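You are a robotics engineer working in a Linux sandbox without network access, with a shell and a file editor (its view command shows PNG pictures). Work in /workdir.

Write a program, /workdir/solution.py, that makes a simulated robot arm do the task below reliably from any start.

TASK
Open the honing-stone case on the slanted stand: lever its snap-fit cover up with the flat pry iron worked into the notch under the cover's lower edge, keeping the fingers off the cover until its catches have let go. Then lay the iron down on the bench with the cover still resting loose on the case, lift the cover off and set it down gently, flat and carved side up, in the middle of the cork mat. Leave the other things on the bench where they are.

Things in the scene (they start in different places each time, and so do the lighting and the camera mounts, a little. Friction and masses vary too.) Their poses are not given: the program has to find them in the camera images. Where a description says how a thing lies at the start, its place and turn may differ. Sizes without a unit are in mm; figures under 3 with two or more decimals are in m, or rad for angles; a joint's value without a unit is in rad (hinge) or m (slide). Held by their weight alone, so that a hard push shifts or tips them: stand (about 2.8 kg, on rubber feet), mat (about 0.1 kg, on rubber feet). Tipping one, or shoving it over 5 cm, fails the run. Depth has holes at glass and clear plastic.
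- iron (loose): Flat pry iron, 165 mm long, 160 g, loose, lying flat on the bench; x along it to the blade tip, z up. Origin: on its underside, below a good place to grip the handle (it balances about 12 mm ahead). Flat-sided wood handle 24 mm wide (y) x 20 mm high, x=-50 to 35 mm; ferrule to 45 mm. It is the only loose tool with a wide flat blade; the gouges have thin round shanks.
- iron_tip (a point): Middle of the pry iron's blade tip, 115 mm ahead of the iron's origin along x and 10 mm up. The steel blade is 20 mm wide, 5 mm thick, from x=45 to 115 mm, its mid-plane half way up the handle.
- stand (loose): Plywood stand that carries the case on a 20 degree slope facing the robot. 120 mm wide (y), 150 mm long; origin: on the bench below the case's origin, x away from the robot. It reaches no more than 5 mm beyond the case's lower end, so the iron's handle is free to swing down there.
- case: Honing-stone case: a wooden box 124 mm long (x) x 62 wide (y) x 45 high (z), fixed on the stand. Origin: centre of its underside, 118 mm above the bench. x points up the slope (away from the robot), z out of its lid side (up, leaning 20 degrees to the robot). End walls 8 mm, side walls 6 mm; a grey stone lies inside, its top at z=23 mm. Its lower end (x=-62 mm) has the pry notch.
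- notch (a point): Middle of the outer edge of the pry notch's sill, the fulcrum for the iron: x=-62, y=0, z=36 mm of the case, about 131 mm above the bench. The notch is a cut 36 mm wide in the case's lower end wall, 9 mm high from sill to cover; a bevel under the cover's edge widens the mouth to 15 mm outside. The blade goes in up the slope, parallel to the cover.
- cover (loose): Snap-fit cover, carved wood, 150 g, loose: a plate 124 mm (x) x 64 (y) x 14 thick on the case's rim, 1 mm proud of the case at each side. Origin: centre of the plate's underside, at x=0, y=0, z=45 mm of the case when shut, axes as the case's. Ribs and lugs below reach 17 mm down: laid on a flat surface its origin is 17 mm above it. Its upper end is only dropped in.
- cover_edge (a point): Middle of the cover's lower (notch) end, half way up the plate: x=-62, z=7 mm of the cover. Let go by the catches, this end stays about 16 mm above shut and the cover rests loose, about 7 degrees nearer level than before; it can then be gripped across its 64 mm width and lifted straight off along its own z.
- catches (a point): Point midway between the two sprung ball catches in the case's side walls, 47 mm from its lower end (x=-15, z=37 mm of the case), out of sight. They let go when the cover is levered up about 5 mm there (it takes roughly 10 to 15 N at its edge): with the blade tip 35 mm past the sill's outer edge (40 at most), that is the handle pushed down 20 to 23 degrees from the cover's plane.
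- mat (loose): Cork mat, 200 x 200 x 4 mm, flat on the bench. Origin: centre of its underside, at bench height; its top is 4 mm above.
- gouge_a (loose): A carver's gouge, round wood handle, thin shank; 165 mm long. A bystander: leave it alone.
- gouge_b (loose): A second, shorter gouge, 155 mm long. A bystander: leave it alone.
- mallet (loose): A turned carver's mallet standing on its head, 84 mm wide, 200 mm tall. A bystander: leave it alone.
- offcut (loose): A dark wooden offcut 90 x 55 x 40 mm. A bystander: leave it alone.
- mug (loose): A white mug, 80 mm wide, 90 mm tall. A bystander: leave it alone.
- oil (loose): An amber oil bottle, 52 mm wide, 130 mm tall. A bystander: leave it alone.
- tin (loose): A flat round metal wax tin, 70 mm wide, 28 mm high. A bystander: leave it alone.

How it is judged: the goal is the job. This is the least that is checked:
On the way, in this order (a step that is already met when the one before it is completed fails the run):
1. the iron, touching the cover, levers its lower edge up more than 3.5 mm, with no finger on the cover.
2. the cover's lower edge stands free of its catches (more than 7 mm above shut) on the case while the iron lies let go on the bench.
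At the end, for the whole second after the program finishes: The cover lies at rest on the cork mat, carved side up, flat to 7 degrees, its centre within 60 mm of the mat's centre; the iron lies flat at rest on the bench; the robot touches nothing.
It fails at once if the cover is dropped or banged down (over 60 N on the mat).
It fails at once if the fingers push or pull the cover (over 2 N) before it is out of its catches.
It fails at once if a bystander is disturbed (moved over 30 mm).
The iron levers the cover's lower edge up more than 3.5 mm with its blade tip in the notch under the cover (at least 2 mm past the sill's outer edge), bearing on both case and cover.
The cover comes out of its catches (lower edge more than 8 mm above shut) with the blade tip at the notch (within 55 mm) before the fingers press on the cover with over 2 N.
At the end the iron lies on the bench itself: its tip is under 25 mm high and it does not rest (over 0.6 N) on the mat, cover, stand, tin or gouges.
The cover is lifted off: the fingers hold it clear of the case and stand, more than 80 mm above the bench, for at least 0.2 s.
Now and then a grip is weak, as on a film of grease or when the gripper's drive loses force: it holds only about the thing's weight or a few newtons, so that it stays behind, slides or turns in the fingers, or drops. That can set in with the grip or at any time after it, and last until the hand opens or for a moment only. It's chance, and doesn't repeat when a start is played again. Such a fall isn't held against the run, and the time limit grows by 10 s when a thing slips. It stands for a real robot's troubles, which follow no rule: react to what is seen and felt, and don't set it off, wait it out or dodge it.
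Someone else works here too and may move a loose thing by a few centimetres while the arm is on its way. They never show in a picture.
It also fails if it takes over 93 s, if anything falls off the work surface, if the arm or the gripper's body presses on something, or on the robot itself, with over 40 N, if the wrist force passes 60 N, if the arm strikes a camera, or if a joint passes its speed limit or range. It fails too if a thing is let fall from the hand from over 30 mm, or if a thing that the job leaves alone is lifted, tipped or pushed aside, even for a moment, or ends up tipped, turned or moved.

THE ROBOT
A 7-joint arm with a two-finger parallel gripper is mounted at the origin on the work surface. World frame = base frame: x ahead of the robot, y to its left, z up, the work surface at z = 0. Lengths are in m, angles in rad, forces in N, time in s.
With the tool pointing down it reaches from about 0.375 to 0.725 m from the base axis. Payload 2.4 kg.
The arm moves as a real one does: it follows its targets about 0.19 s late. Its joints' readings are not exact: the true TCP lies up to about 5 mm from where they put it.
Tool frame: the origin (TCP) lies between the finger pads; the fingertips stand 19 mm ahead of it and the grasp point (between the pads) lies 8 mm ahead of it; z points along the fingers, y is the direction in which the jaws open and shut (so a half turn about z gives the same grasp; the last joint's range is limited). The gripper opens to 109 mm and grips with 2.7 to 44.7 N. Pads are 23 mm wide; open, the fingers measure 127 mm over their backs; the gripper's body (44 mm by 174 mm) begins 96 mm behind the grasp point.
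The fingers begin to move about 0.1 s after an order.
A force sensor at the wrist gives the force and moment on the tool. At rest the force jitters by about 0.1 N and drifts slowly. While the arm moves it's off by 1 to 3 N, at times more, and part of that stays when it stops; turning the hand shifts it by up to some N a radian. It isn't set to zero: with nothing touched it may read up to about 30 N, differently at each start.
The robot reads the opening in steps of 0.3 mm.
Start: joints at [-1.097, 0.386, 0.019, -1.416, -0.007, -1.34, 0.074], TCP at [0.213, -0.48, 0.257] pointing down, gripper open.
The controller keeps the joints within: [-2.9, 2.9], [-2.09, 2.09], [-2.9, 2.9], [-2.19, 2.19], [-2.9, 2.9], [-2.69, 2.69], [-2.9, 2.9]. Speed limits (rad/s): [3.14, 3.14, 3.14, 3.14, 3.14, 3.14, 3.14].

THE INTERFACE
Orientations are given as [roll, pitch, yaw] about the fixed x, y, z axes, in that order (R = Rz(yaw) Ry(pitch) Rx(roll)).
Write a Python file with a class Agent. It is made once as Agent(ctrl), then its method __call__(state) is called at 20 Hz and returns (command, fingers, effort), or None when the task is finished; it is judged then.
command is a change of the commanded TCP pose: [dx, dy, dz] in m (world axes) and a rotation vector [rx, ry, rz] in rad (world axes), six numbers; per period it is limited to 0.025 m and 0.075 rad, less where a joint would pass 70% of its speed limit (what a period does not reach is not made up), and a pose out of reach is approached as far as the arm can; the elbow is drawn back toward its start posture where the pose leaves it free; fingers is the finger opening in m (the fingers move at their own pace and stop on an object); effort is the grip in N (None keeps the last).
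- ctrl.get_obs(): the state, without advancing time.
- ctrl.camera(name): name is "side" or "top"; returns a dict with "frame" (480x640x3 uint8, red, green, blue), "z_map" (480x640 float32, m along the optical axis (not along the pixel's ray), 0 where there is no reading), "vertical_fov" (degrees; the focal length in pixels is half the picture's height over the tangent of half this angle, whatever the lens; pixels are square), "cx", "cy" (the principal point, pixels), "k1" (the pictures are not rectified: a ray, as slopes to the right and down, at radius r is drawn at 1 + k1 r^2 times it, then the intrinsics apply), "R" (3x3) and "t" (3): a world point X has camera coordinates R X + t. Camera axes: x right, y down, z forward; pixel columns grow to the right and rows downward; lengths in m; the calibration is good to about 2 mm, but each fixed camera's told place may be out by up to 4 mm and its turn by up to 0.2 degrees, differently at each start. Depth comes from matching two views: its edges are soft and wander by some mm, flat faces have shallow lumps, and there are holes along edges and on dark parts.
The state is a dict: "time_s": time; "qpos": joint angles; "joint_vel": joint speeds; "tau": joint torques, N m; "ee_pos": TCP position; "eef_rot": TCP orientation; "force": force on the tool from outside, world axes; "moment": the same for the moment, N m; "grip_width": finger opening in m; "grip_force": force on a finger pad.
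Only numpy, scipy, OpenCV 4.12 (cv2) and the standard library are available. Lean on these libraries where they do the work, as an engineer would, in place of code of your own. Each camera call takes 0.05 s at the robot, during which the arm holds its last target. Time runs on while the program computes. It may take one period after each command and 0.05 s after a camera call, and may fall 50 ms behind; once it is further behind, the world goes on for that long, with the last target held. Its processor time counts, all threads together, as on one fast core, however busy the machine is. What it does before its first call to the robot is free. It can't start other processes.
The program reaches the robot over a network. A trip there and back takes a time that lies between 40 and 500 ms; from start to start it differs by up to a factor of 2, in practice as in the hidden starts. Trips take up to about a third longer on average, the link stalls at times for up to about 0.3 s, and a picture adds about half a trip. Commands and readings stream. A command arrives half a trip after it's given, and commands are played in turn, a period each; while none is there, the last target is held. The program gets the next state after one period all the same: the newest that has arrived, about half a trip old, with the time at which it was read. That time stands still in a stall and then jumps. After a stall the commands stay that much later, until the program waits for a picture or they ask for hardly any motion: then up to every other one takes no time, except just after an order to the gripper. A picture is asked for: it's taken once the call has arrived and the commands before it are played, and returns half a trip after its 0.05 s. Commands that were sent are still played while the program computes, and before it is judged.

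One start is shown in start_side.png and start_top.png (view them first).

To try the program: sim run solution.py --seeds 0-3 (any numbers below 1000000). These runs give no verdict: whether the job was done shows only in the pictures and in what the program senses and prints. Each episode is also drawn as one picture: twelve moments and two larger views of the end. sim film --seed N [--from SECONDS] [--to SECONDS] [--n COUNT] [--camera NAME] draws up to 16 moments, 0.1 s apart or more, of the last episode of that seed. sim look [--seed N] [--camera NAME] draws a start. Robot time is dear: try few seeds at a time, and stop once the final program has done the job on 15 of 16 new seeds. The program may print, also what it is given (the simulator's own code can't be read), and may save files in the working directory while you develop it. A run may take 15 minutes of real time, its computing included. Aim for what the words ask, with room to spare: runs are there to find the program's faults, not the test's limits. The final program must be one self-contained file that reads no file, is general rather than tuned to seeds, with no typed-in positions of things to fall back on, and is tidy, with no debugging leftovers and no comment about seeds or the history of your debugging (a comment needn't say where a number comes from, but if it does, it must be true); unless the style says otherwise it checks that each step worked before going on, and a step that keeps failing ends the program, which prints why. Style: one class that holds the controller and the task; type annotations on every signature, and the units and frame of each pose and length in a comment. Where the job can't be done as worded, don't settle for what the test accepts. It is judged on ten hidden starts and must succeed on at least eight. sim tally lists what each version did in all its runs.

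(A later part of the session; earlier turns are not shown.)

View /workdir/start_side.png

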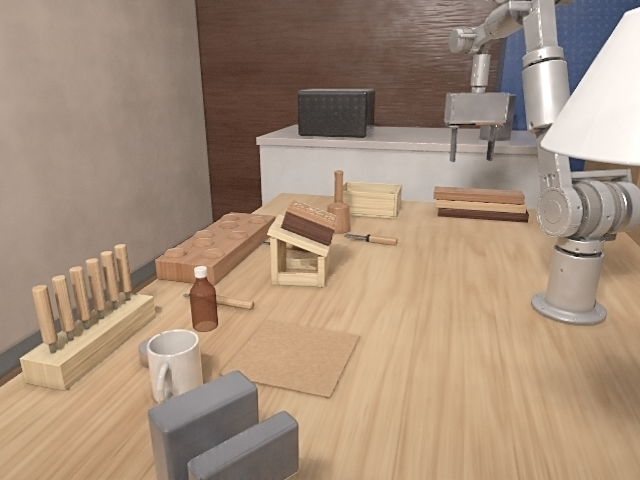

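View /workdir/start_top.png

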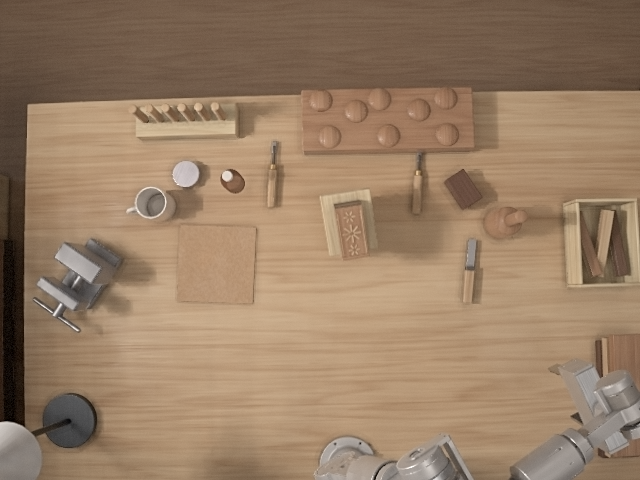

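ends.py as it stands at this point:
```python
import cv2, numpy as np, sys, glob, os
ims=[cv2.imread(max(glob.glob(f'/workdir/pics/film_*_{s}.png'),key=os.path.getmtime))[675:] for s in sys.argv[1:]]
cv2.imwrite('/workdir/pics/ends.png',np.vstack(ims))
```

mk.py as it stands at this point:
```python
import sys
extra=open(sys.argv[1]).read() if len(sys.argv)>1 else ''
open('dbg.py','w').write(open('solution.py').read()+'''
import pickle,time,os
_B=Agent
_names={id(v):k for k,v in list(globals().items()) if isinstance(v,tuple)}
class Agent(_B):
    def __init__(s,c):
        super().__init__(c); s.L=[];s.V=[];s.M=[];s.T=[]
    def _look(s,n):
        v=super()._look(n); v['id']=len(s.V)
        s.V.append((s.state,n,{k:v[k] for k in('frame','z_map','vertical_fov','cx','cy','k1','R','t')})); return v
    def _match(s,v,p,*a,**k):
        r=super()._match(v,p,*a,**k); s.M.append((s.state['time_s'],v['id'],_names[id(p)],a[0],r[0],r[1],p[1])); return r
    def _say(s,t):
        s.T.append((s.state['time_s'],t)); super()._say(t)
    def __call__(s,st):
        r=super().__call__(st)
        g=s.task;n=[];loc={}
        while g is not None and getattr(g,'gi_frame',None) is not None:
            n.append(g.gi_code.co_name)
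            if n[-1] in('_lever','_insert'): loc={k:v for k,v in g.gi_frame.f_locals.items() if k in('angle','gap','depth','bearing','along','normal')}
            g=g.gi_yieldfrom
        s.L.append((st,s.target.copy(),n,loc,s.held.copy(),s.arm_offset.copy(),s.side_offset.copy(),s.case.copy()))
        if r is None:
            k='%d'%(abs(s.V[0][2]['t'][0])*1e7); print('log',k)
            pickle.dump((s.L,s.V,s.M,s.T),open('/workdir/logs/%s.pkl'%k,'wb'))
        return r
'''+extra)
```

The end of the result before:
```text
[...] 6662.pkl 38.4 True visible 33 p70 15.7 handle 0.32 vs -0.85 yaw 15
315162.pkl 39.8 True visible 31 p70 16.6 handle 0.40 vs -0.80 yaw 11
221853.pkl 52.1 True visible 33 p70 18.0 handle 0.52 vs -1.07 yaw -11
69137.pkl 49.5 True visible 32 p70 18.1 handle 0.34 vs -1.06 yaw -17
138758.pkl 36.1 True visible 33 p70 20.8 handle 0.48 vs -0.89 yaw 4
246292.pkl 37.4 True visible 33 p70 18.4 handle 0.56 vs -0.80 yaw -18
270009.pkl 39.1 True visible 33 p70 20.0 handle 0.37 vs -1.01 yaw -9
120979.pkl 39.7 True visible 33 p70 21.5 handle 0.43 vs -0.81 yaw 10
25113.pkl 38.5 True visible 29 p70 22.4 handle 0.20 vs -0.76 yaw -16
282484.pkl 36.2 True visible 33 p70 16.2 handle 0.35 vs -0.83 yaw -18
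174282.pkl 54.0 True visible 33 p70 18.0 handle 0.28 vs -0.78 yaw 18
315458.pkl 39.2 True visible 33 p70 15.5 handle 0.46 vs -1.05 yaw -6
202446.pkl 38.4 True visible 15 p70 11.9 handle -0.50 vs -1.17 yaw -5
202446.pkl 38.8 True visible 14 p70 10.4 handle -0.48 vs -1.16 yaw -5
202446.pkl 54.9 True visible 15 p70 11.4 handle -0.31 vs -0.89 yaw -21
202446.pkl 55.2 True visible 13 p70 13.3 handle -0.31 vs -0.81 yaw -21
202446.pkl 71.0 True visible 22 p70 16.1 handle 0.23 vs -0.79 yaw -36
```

```bash
cd /workdir && awk 'length>100{print FILENAME": "FNR": "length}' solution.py; md5sum solution.py; sim run solution.py --seeds 110,200-202 && python3 ends.py 110 200 201 202
```

View /workdir/pics/ends.png

```text
86866d7316eb05d1a6c1abd0fec97168  solution.py
seed 110: ran (57.51 s, 0.3 s of it while the program computed)
  peaks (forces smoothed over 0.04 s; joint_speed as a share of its limit): {'wrist_N': 10.9, 'joint_speed': 0.36}
  printed:
      0.0 s  surveying the bench
      0.0 s  prying the cover loose
     32.4 s  laying the iron down
     41.1 s  moving the cover to the mat
     55.9 s  the cover lies 3 mm from the middle of the mat
     55.9 s  done
seed 200: ran (56.7 s, 0.25 s of it while the program computed)
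  peaks (forces smoothed over 0.04 s; joint_speed as a share of its limit): {'wrist_N': 13.46, 'joint_speed': 0.38}
  printed:
      0.0 s  surveying the bench
      0.0 s  prying the cover loose
     30.9 s  laying the iron down
     38.5 s  moving the cover to the mat
     54.9 s  the cover lies 2 mm from the middle of the mat
     54.9 s  done
seed 201: ran (56.83 s, 0.25 s of it while the program computed)
  peaks (forces smoothed over 0.04 s; joint_speed as a share of its limit): {'wrist_N': 10.29, 'joint_speed': 0.54}
  printed:
      0.0 s  surveying the bench
      0.0 s  prying the cover loose
     32.2 s  laying the iron down
     39.4 s  moving the cover to the mat
     55.2 s  the cover lies 3 mm from the middle of the mat
     55.2 s  done
seed 202: ran (55.63 s, 0.22 s of it while the program computed)
  peaks (forces smoothed over 0.04 s; joint_speed as a share of its limit): {'wrist_N': 8.85, 'joint_speed': 0.32}
  printed:
      0.0 s  surveying the bench
      0.0 s  prying the cover loose
     30.6 s  laying the iron down
     38.3 s  moving the cover to the mat
     54.0 s  the cover lies 3 mm from the middle of the mat
     54.0 s  done
seed 110 drawn, picture: /workdir/pics/film_78_110.png
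seed 200 drawn, picture: /workdir/pics/film_78_200.png
seed 201 drawn, picture: /workdir/pics/film_78_201.png
seed 202 drawn, picture: /workdir/pics/film_78_202.png
4 run
```

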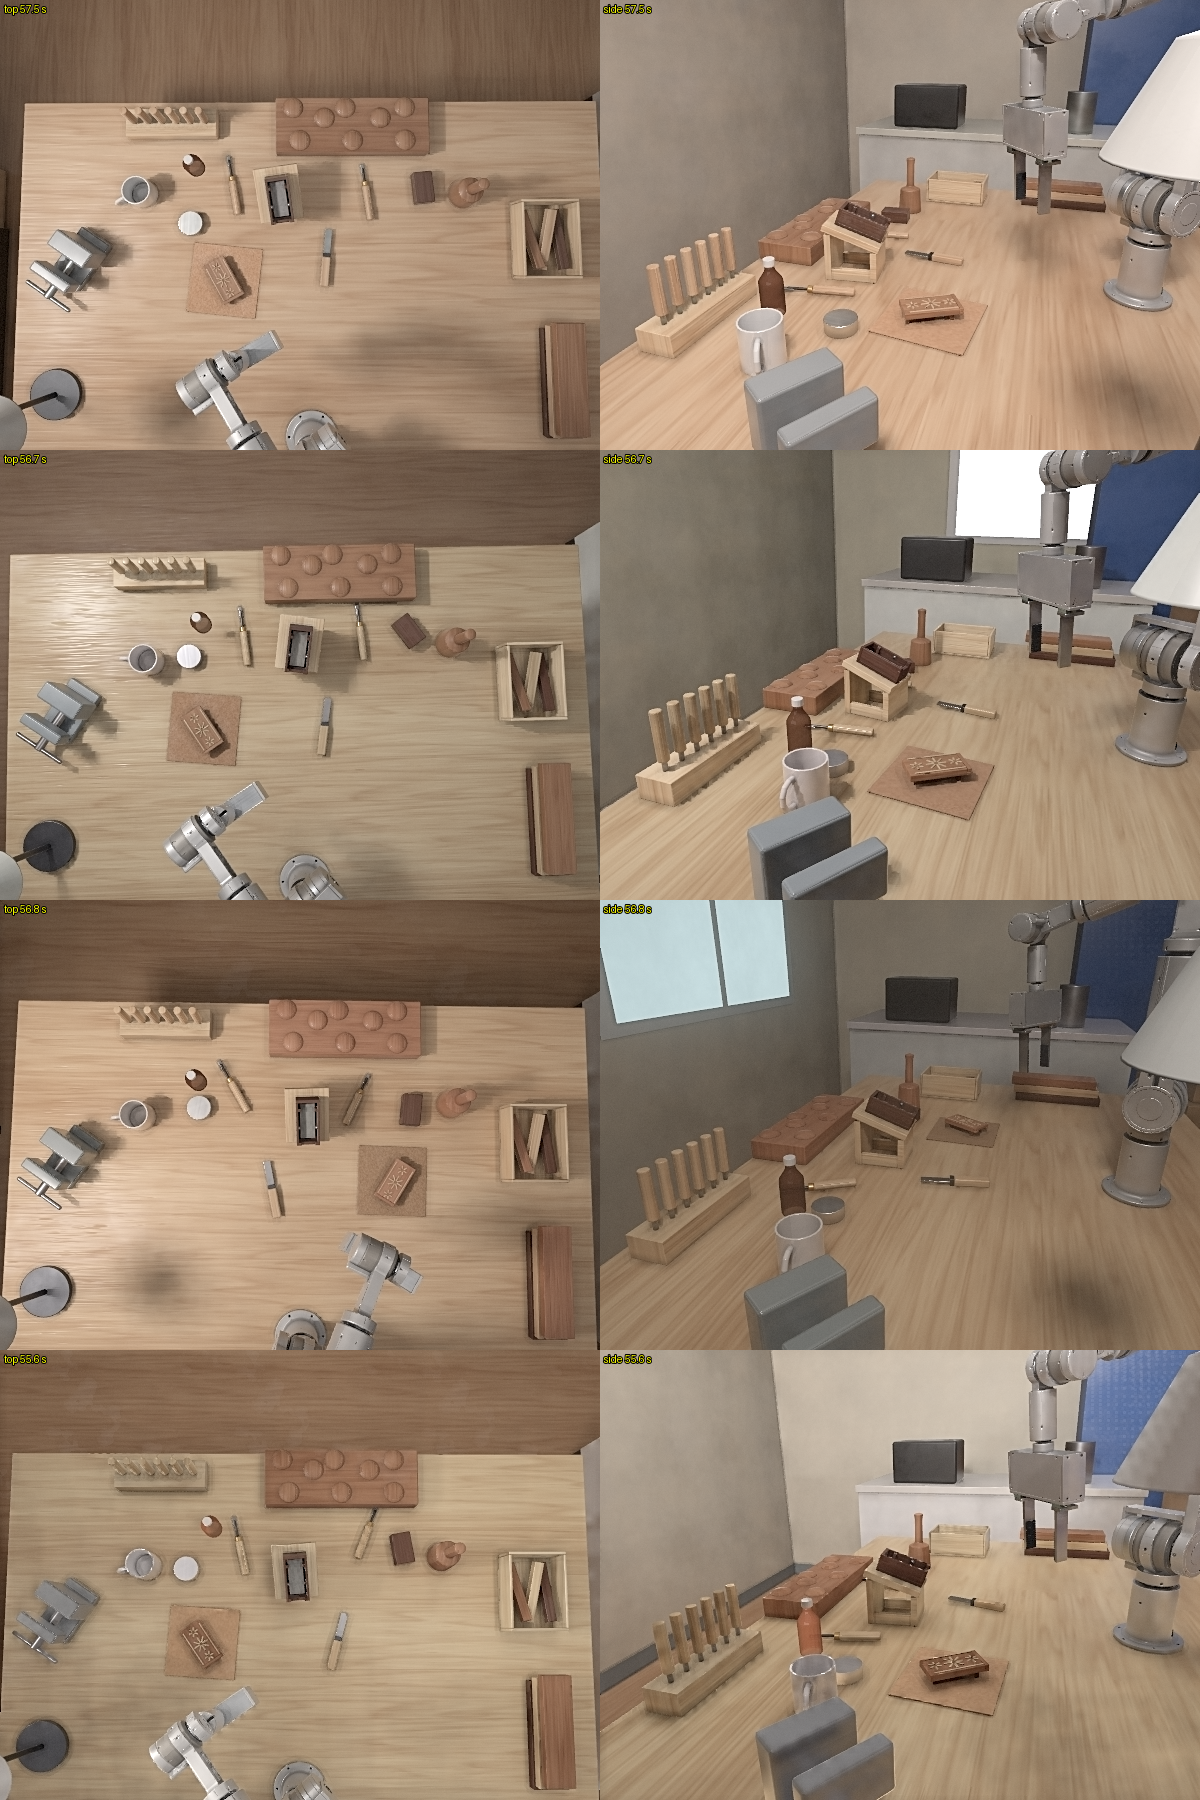

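```bash
cd /workdir && sim run solution.py --seeds 203-206 && python3 ends.py 203 204 205 206
```

View /workdir/pics/ends.png

```text
seed 203: ran (59.93 s, 0.32 s of it while the program computed)
  peaks (forces smoothed over 0.04 s; joint_speed as a share of its limit): {'wrist_N': 9.74, 'joint_speed': 0.29}; upsets: ['iron was moved 23 mm at 3.1 s']
  printed:
      0.0 s  surveying the bench
      0.0 s  prying the cover loose
     33.0 s  laying the iron down
     41.4 s  moving the cover to the mat
     58.2 s  the cover lies 5 mm from the middle of the mat
     58.2 s  done
seed 204: ran (84.53 s, 0.28 s of it while the program computed)
  peaks (forces smoothed over 0.04 s; joint_speed as a share of its limit): {'wrist_N': 10.03, 'joint_speed': 0.36}
  printed:
      0.0 s  surveying the bench
      0.0 s  prying the cover loose
     18.9 s  setback: the iron gave way when it touched the cover
     19.3 s  prying the cover loose
     33.1 s  setback: the iron gave way when it touched the cover
     33.5 s  prying the cover loose
     59.2 s  laying the iron down
     66.2 s  moving the cover to the mat
     82.8 s  the cover lies 5 mm from the middle of the mat
     82.8 s  done
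seed 205: ran (67.23 s, 0.2 s of it while the program computed)
  peaks (forces smoothed over 0.04 s; joint_speed as a share of its limit): {'wrist_N': 10.04, 'joint_speed': 0.37}; upsets: ['iron was moved 21 mm at 3.1 s']
  printed:
      0.0 s  surveying the bench
      0.0 s  prying the cover loose
     32.4 s  laying the iron down
     40.6 s  moving the cover to the mat
     46.4 s  setback: the fingers do not press on the cover as ordered
     46.8 s  moving the cover to the mat
     65.4 s  the cover lies 1 mm from the middle of the mat
     65.4 s  done
seed 206: ran (72.58 s, 0.23 s of it while the program computed)
  peaks (forces smoothed over 0.04 s; joint_speed as a share of its limit): {'wrist_N': 9.26, 'joint_speed': 0.45}; upsets: ['iron was moved 22 mm at 3.3 s']
  printed:
      0.0 s  surveying the bench
      0.0 s  prying the cover loose
     32.3 s  laying the iron down
     39.5 s  moving the cover to the mat
     44.9 s  setback: the fingers do not press on the cover as ordered
     45.3 s  moving the cover to the mat
     52.4 s  setback: the fingers do not press on the cover as ordered
     52.8 s  moving the cover to the mat
     70.9 s  the cover lies 2 mm from the middle of the mat
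     70.9 s  done
seed 203 drawn, picture: /workdir/pics/film_82_203.png
seed 204 drawn, picture: /workdir/pics/film_82_204.png
seed 205 drawn, picture: /workdir/pics/film_82_205.png
seed 206 drawn, picture: /workdir/pics/film_82_206.png
4 run
```

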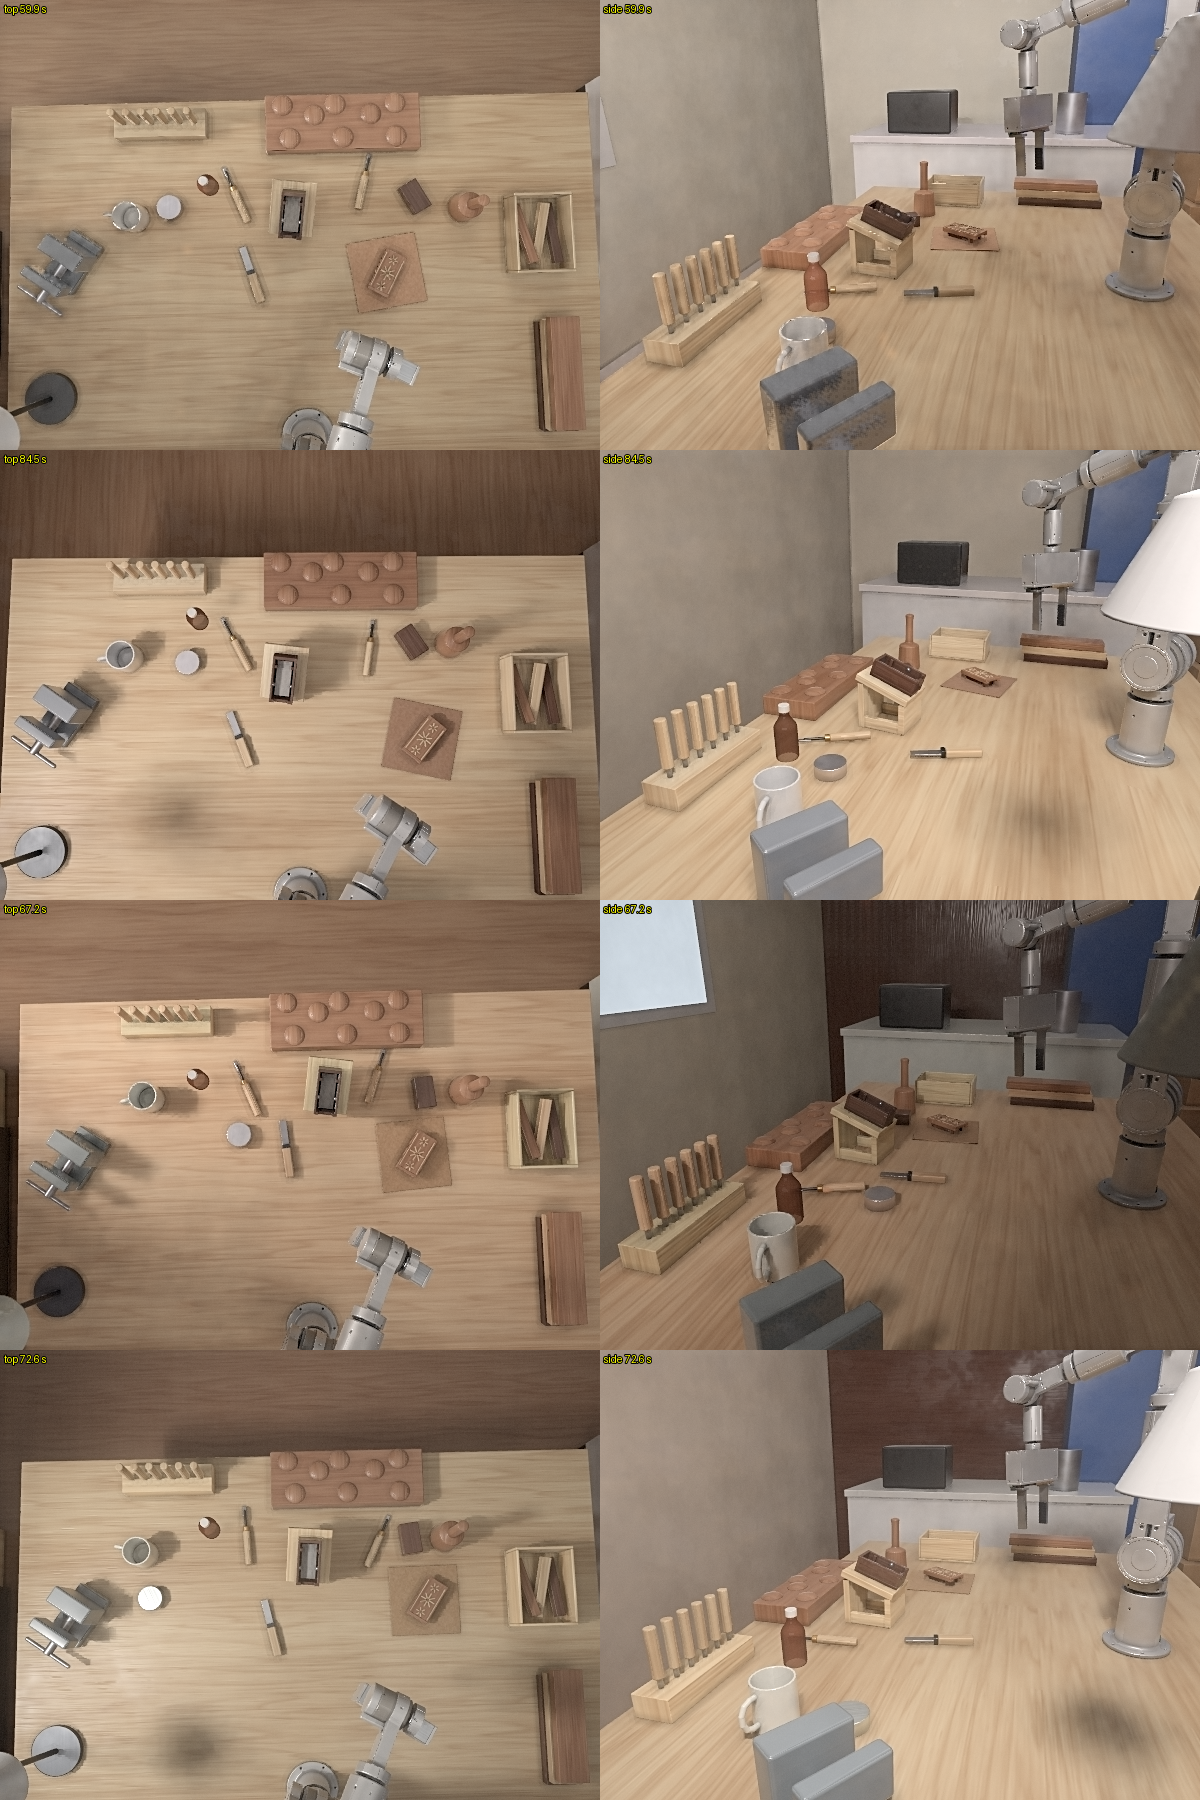

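```bash
cd /workdir && python3 mk.py && sim run dbg.py --seeds 204,206
```

```text
seed 204: ran (56.91 s, 0.34 s of it while the program computed)
  peaks (forces smoothed over 0.04 s; joint_speed as a share of its limit): {'wrist_N': 10.01, 'joint_speed': 0.35}
  printed:
      0.0 s  surveying the bench
      0.0 s  prying the cover loose
     31.0 s  laying the iron down
     38.5 s  moving the cover to the mat
     55.2 s  the cover lies 2 mm from the middle of the mat
     55.2 s  done
    log 24081
seed 206: ran (57.78 s, 0.33 s of it while the program computed)
  peaks (forces smoothed over 0.04 s; joint_speed as a share of its limit): {'wrist_N': 10.72, 'joint_speed': 0.45}; upsets: ['iron was moved 22 mm at 3.3 s']
  printed:
      0.0 s  surveying the bench
      0.0 s  prying the cover loose
     32.4 s  laying the iron down
     39.6 s  moving the cover to the mat
     56.0 s  the cover lies 6 mm from the middle of the mat
     56.0 s  done
    log 363627
seed 204 drawn, picture: /workdir/pics/film_84_204.png
seed 206 drawn, picture: /workdir/pics/film_84_206.png
2 run
```

```bash
cd /workdir && python3 - <<'E'
import pickle,glob,os,numpy as np
for f in sorted(glob.glob('logs/*.pkl'),key=os.path.getmtime)[-14:]:
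    L=pickle.load(open(f,'rb'))[0]
    out=[];cur=[];g=[]
    for a,e in zip(L,L[1:]):
        if '_line_up' in e[2] and '_probe' in e[2] and '_back_off' not in e[2]: cur.append(e)
        elif cur: out.append('%.1f'%(1e3*np.linalg.norm(cur[-1][1][:3,3]-cur[0][1][:3,3])));cur=[]
        if '_grip' in a[2] and '_release' not in a[2] and ('_grip' not in e[2] or '_release' in e[2]): g.append('%.0f'%e[0]['grip_force'])
    print(os.path.basename(f),'probe travel (max 16.4):',out,'grip at check:',g)
E
```

```bash
cd /workdir && sim run solution.py --seeds 207-211 && python3 ends.py 207 208 209 210 211
```

View /workdir/pics/ends.png

```text
315162.pkl probe travel (max 16.4): ['8.7'] grip at check: ['44', '30']
221853.pkl probe travel (max 16.4): ['11.7'] grip at check: ['24', '44', '30']
69137.pkl probe travel (max 16.4): ['10.5'] grip at check: ['44', '44', '9', '30']
138758.pkl probe travel (max 16.4): ['4.8'] grip at check: ['44', '30']
246292.pkl probe travel (max 16.4): ['9.3'] grip at check: ['44', '30']
270009.pkl probe travel (max 16.4): ['9.9'] grip at check: ['44', '30']
120979.pkl probe travel (max 16.4): ['9.3'] grip at check: ['44', '30']
25113.pkl probe travel (max 16.4): ['10.5'] grip at check: ['44', '30']
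282484.pkl probe travel (max 16.4): ['7.8'] grip at check: ['44', '30']
174282.pkl probe travel (max 16.4): ['16.2', '7.2'] grip at check: ['44', '44', '30']
315458.pkl probe travel (max 16.4): ['12.3'] grip at check: ['44', '30']
202446.pkl probe travel (max 16.4): ['9.6'] grip at check: ['44', '44', '44', '30']
24081.pkl probe travel (max 16.4): ['8.1'] grip at check: ['44', '30']
363627.pkl probe travel (max 16.4): ['9.0'] grip at check: ['44', '30']
```

```text
seed 207: ran (57.75 s, 0.28 s of it while the program computed)
  peaks (forces smoothed over 0.04 s; joint_speed as a share of its limit): {'wrist_N': 11.7, 'joint_speed': 0.49}; upsets: ['iron was moved 16 mm at 2.7 s']
  printed:
      0.0 s  surveying the bench
      0.0 s  prying the cover loose
     33.9 s  laying the iron down
     41.4 s  moving the cover to the mat
     56.2 s  the cover lies 3 mm from the middle of the mat
     56.2 s  done
seed 208: ran (54.43 s, 0.22 s of it while the program computed)
  peaks (forces smoothed over 0.04 s; joint_speed as a share of its limit): {'wrist_N': 9.19, 'joint_speed': 0.36}
  printed:
      0.0 s  surveying the bench
      0.0 s  prying the cover loose
     29.6 s  laying the iron down
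     37.5 s  moving the cover to the mat
     52.8 s  the cover lies 6 mm from the middle of the mat
     52.8 s  done
seed 209: ran (56.71 s, 0.27 s of it while the program computed)
  peaks (forces smoothed over 0.04 s; joint_speed as a share of its limit): {'wrist_N': 12.43, 'joint_speed': 0.29}
  printed:
      0.0 s  surveying the bench
      0.0 s  prying the cover loose
     32.3 s  laying the iron down
     38.7 s  moving the cover to the mat
     55.0 s  the cover lies 3 mm from the middle of the mat
     55.0 s  done
seed 210: ran (56.68 s, 0.23 s of it while the program computed)
  peaks (forces smoothed over 0.04 s; joint_speed as a share of its limit): {'wrist_N': 12.09, 'joint_speed': 0.3}; upsets: ['iron was moved 23 mm at 2.3 s']
  printed:
      0.0 s  surveying the bench
      0.0 s  prying the cover loose
     32.1 s  laying the iron down
     39.5 s  moving the cover to the mat
     54.9 s  the cover lies 4 mm from the middle of the mat
     54.9 s  done
seed 211: ran (57.09 s, 0.28 s of it while the program computed)
  peaks (forces smoothed over 0.04 s; joint_speed as a share of its limit): {'wrist_N': 13.27, 'joint_speed': 0.62}; upsets: ['iron was moved 22 mm at 2.8 s']
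  printed:
      0.0 s  surveying the bench
      0.0 s  prying the cover loose
     32.6 s  laying the iron down
     40.0 s  moving the cover to the mat
     55.5 s  the cover lies 4 mm from the middle of the mat
     55.5 s  done
seed 207 drawn, picture: /workdir/pics/film_89_207.png
seed 208 drawn, picture: /workdir/pics/film_89_208.png
seed 209 drawn, picture: /workdir/pics/film_89_209.png
seed 210 drawn, picture: /workdir/pics/film_89_210.png
seed 211 drawn, picture: /workdir/pics/film_89_211.png
5 run
```

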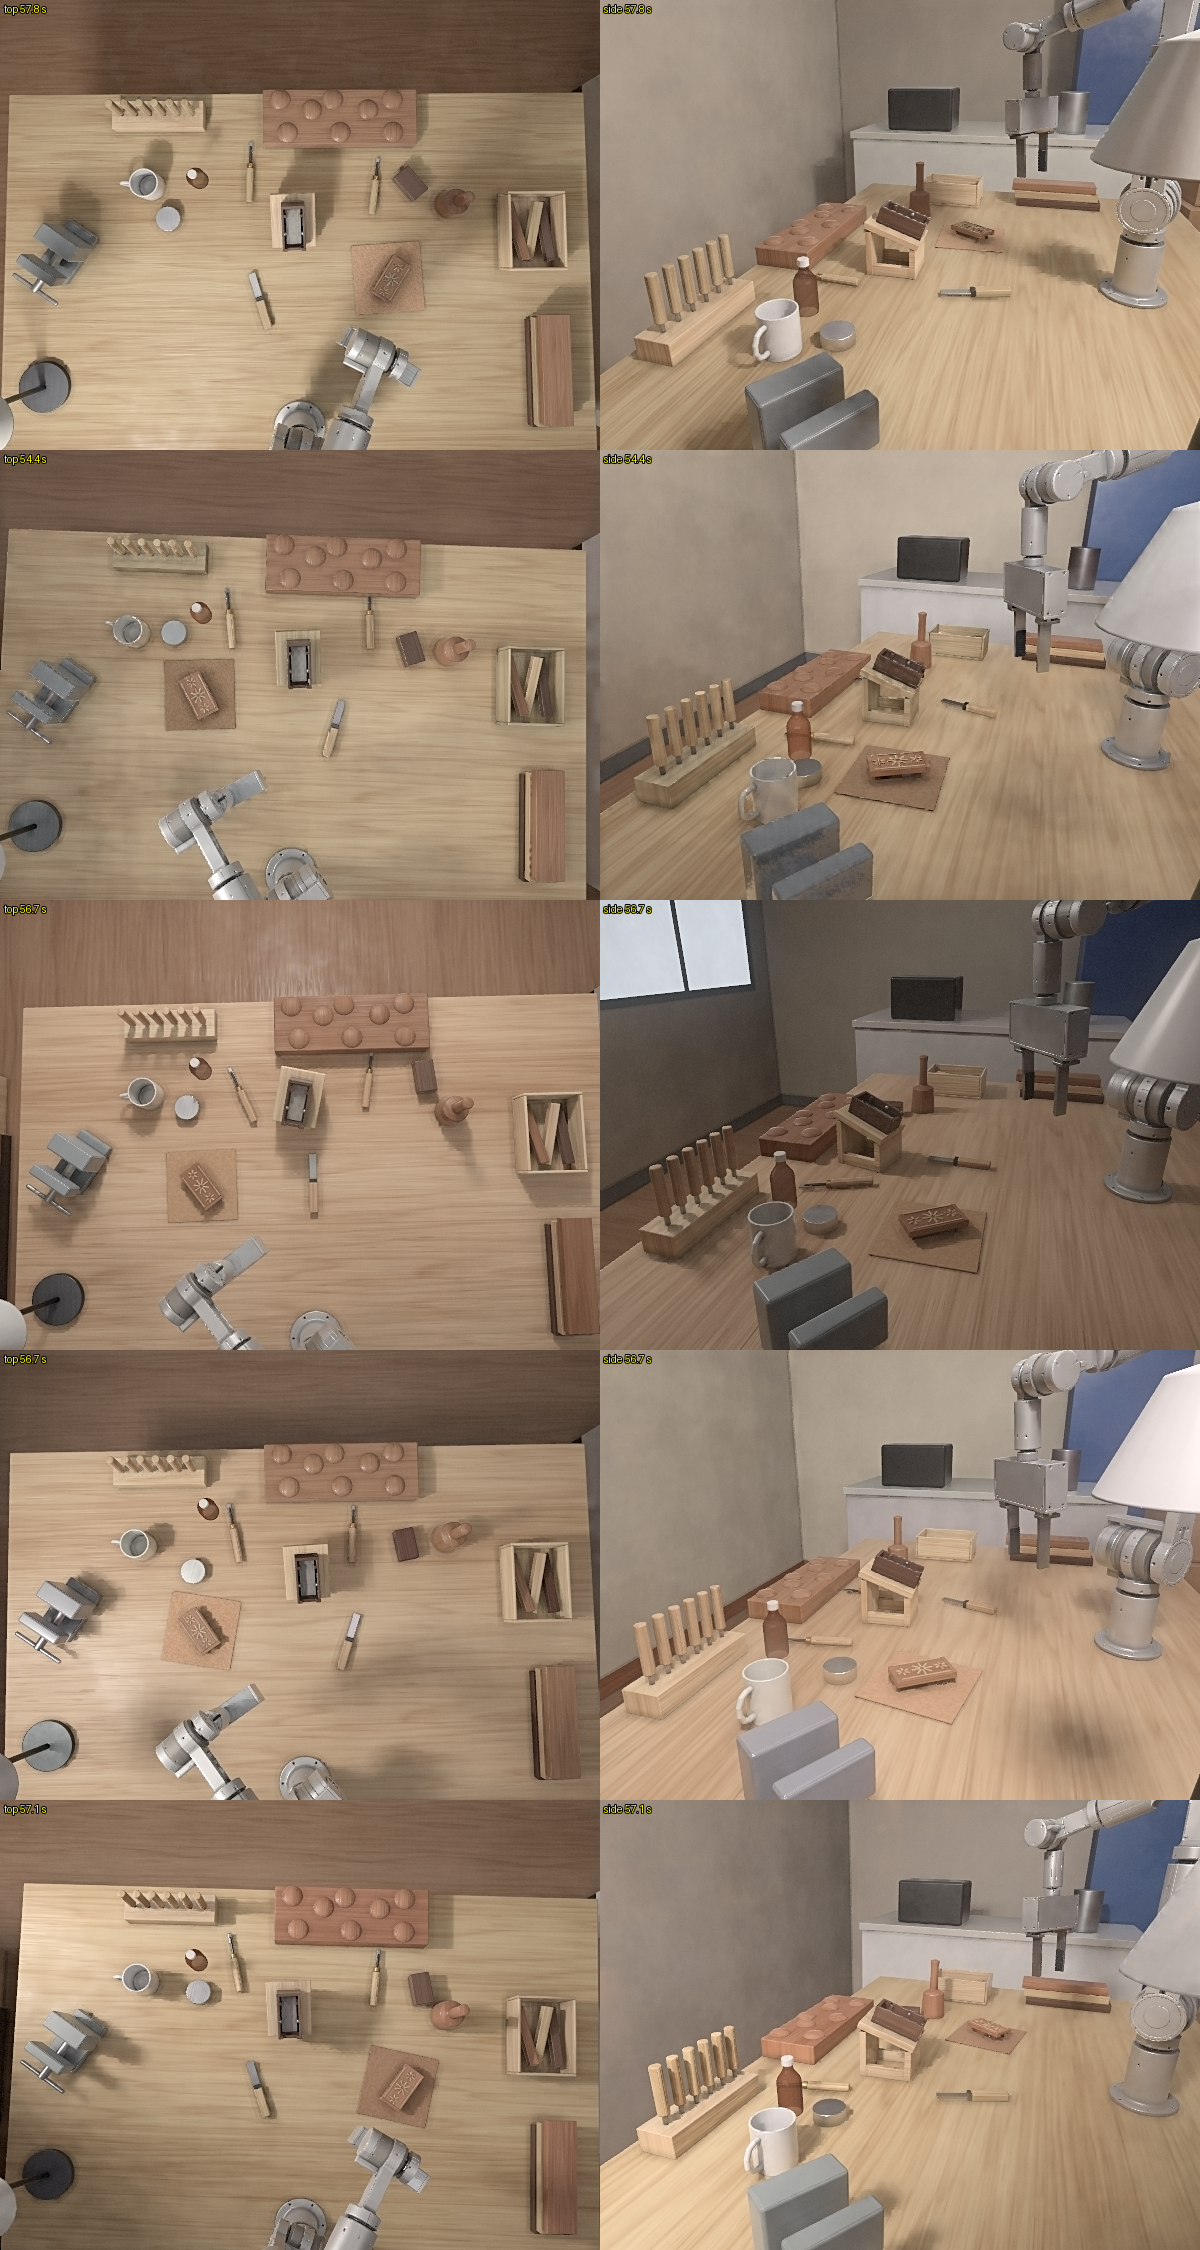

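```bash
cd /workdir && sim run solution.py --seeds 212-215 && python3 ends.py 212 213 214 215; md5sum solution.py; sim tally | tail -12
```

View /workdir/pics/ends.png

```text
seed 212: ran (53.87 s, 0.17 s of it while the program computed)
  peaks (forces smoothed over 0.04 s; joint_speed as a share of its limit): {'wrist_N': 9.09, 'joint_speed': 0.29}
  printed:
      0.0 s  surveying the bench
      0.0 s  prying the cover loose
     29.3 s  laying the iron down
     36.4 s  moving the cover to the mat
     52.3 s  the cover lies 4 mm from the middle of the mat
     52.3 s  done
seed 213: ran (54.73 s, 0.21 s of it while the program computed)
  peaks (forces smoothed over 0.04 s; joint_speed as a share of its limit): {'wrist_N': 12.64, 'joint_speed': 0.38}
  printed:
      0.0 s  surveying the bench
      0.0 s  prying the cover loose
     31.0 s  laying the iron down
     38.6 s  moving the cover to the mat
     53.1 s  the cover lies 4 mm from the middle of the mat
     53.1 s  done
seed 214: ran (57.16 s, 0.26 s of it while the program computed)
  peaks (forces smoothed over 0.04 s; joint_speed as a share of its limit): {'wrist_N': 13.34, 'joint_speed': 0.61}; upsets: ['iron was moved 24 mm at 2.7 s']
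  printed:
      0.0 s  surveying the bench
      0.0 s  prying the cover loose
     31.8 s  laying the iron down
     39.1 s  moving the cover to the mat
     55.5 s  the cover lies 3 mm from the middle of the mat
     55.5 s  done
seed 215: ran (56.24 s, 0.27 s of it while the program computed)
  peaks (forces smoothed over 0.04 s; joint_speed as a share of its limit): {'wrist_N': 12.39, 'joint_speed': 0.3}; upsets: ['iron was moved 25 mm at 1.2 s']
  printed:
      0.0 s  surveying the bench
      0.0 s  prying the cover loose
     28.9 s  laying the iron down
     37.7 s  moving the cover to the mat
     54.5 s  the cover lies 2 mm from the middle of the mat
     54.5 s  done
seed 212 drawn, picture: /workdir/pics/film_93_212.png
seed 213 drawn, picture: /workdir/pics/film_93_213.png
seed 214 drawn, picture: /workdir/pics/film_93_214.png
seed 215 drawn, picture: /workdir/pics/film_93_215.png
4 run
86866d7316eb05d1a6c1abd0fec97168  solution.py
version 7, dbg.py: 4 runs, on seeds 8-11; peak wrist force 22 N, highest fall 174 mm, largest shift of a thing to be left alone 0 mm
version 8, cap.py: 24 runs, on seeds 6-29; peak wrist force 0 N, highest fall 0 mm, largest shift of a thing to be left alone 0 mm
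version 9, dbg.py: 4 runs, on seeds 18-21; peak wrist force 9 N, highest fall 144 mm, largest shift of a thing to be left alone 0 mm
version 10, dbg.py: 4 runs, on seeds 20,22-24; peak wrist force 13 N, highest fall 155 mm, largest shift of a thing to be left alone 0 mm
version 11, dbg.py: 1 runs, on seeds 20; peak wrist force 10 N, highest fall 0 mm, largest shift of a thing to be left alone 0 mm
version 12, dbg.py: 6 runs, on seeds 30-35; peak wrist force 12 N, highest fall 0 mm, largest shift of a thing to be left alone 0 mm
version 13, dbg.py: 1 runs, on seeds 36; peak wrist force 12 N, highest fall 0 mm, largest shift of a thing to be left alone 0 mm
version 14, solution.py: 4 runs, on seeds 100-103; peak wrist force 10 N, highest fall 0 mm, largest shift of a thing to be left alone 0 mm
version 15, solution.py: 8 runs, on seeds 104-111; peak wrist force 16 N, highest fall 0 mm, largest shift of a thing to be left alone 0 mm
version 16, dbg.py: 2 runs, on seeds 109-110; peak wrist force 17 N, highest fall 0 mm, largest shift of a thing to be left alone 0 mm
version 17, solution.py as it stands: 17 runs, on seeds 110,200-215; peak wrist force 14 N, highest fall 0 mm, largest shift of a thing to be left alone 0 mm
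version 18, dbg.py: 2 runs, on seeds 204,206; peak wrist force 11 N, highest fall 0 mm, largest shift of a thing to be left alone 0 mm
```

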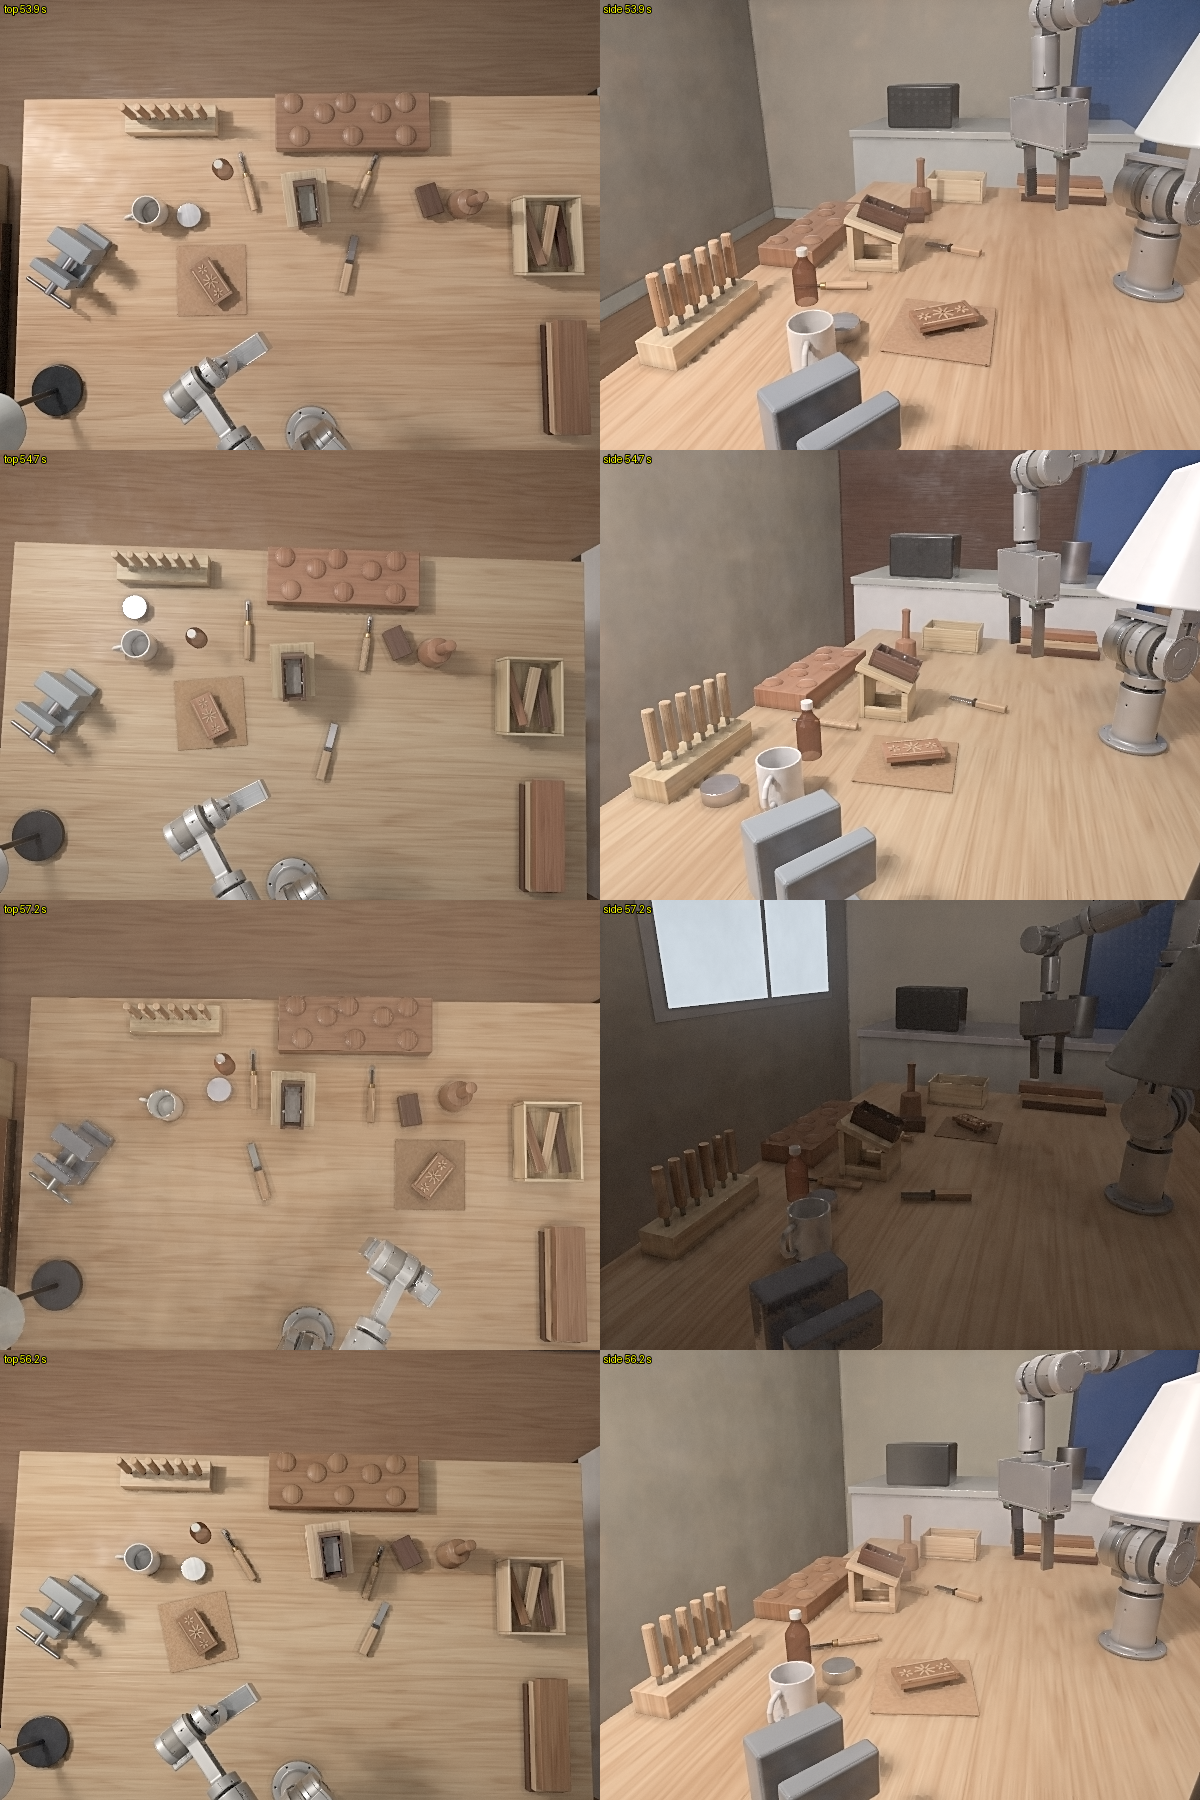

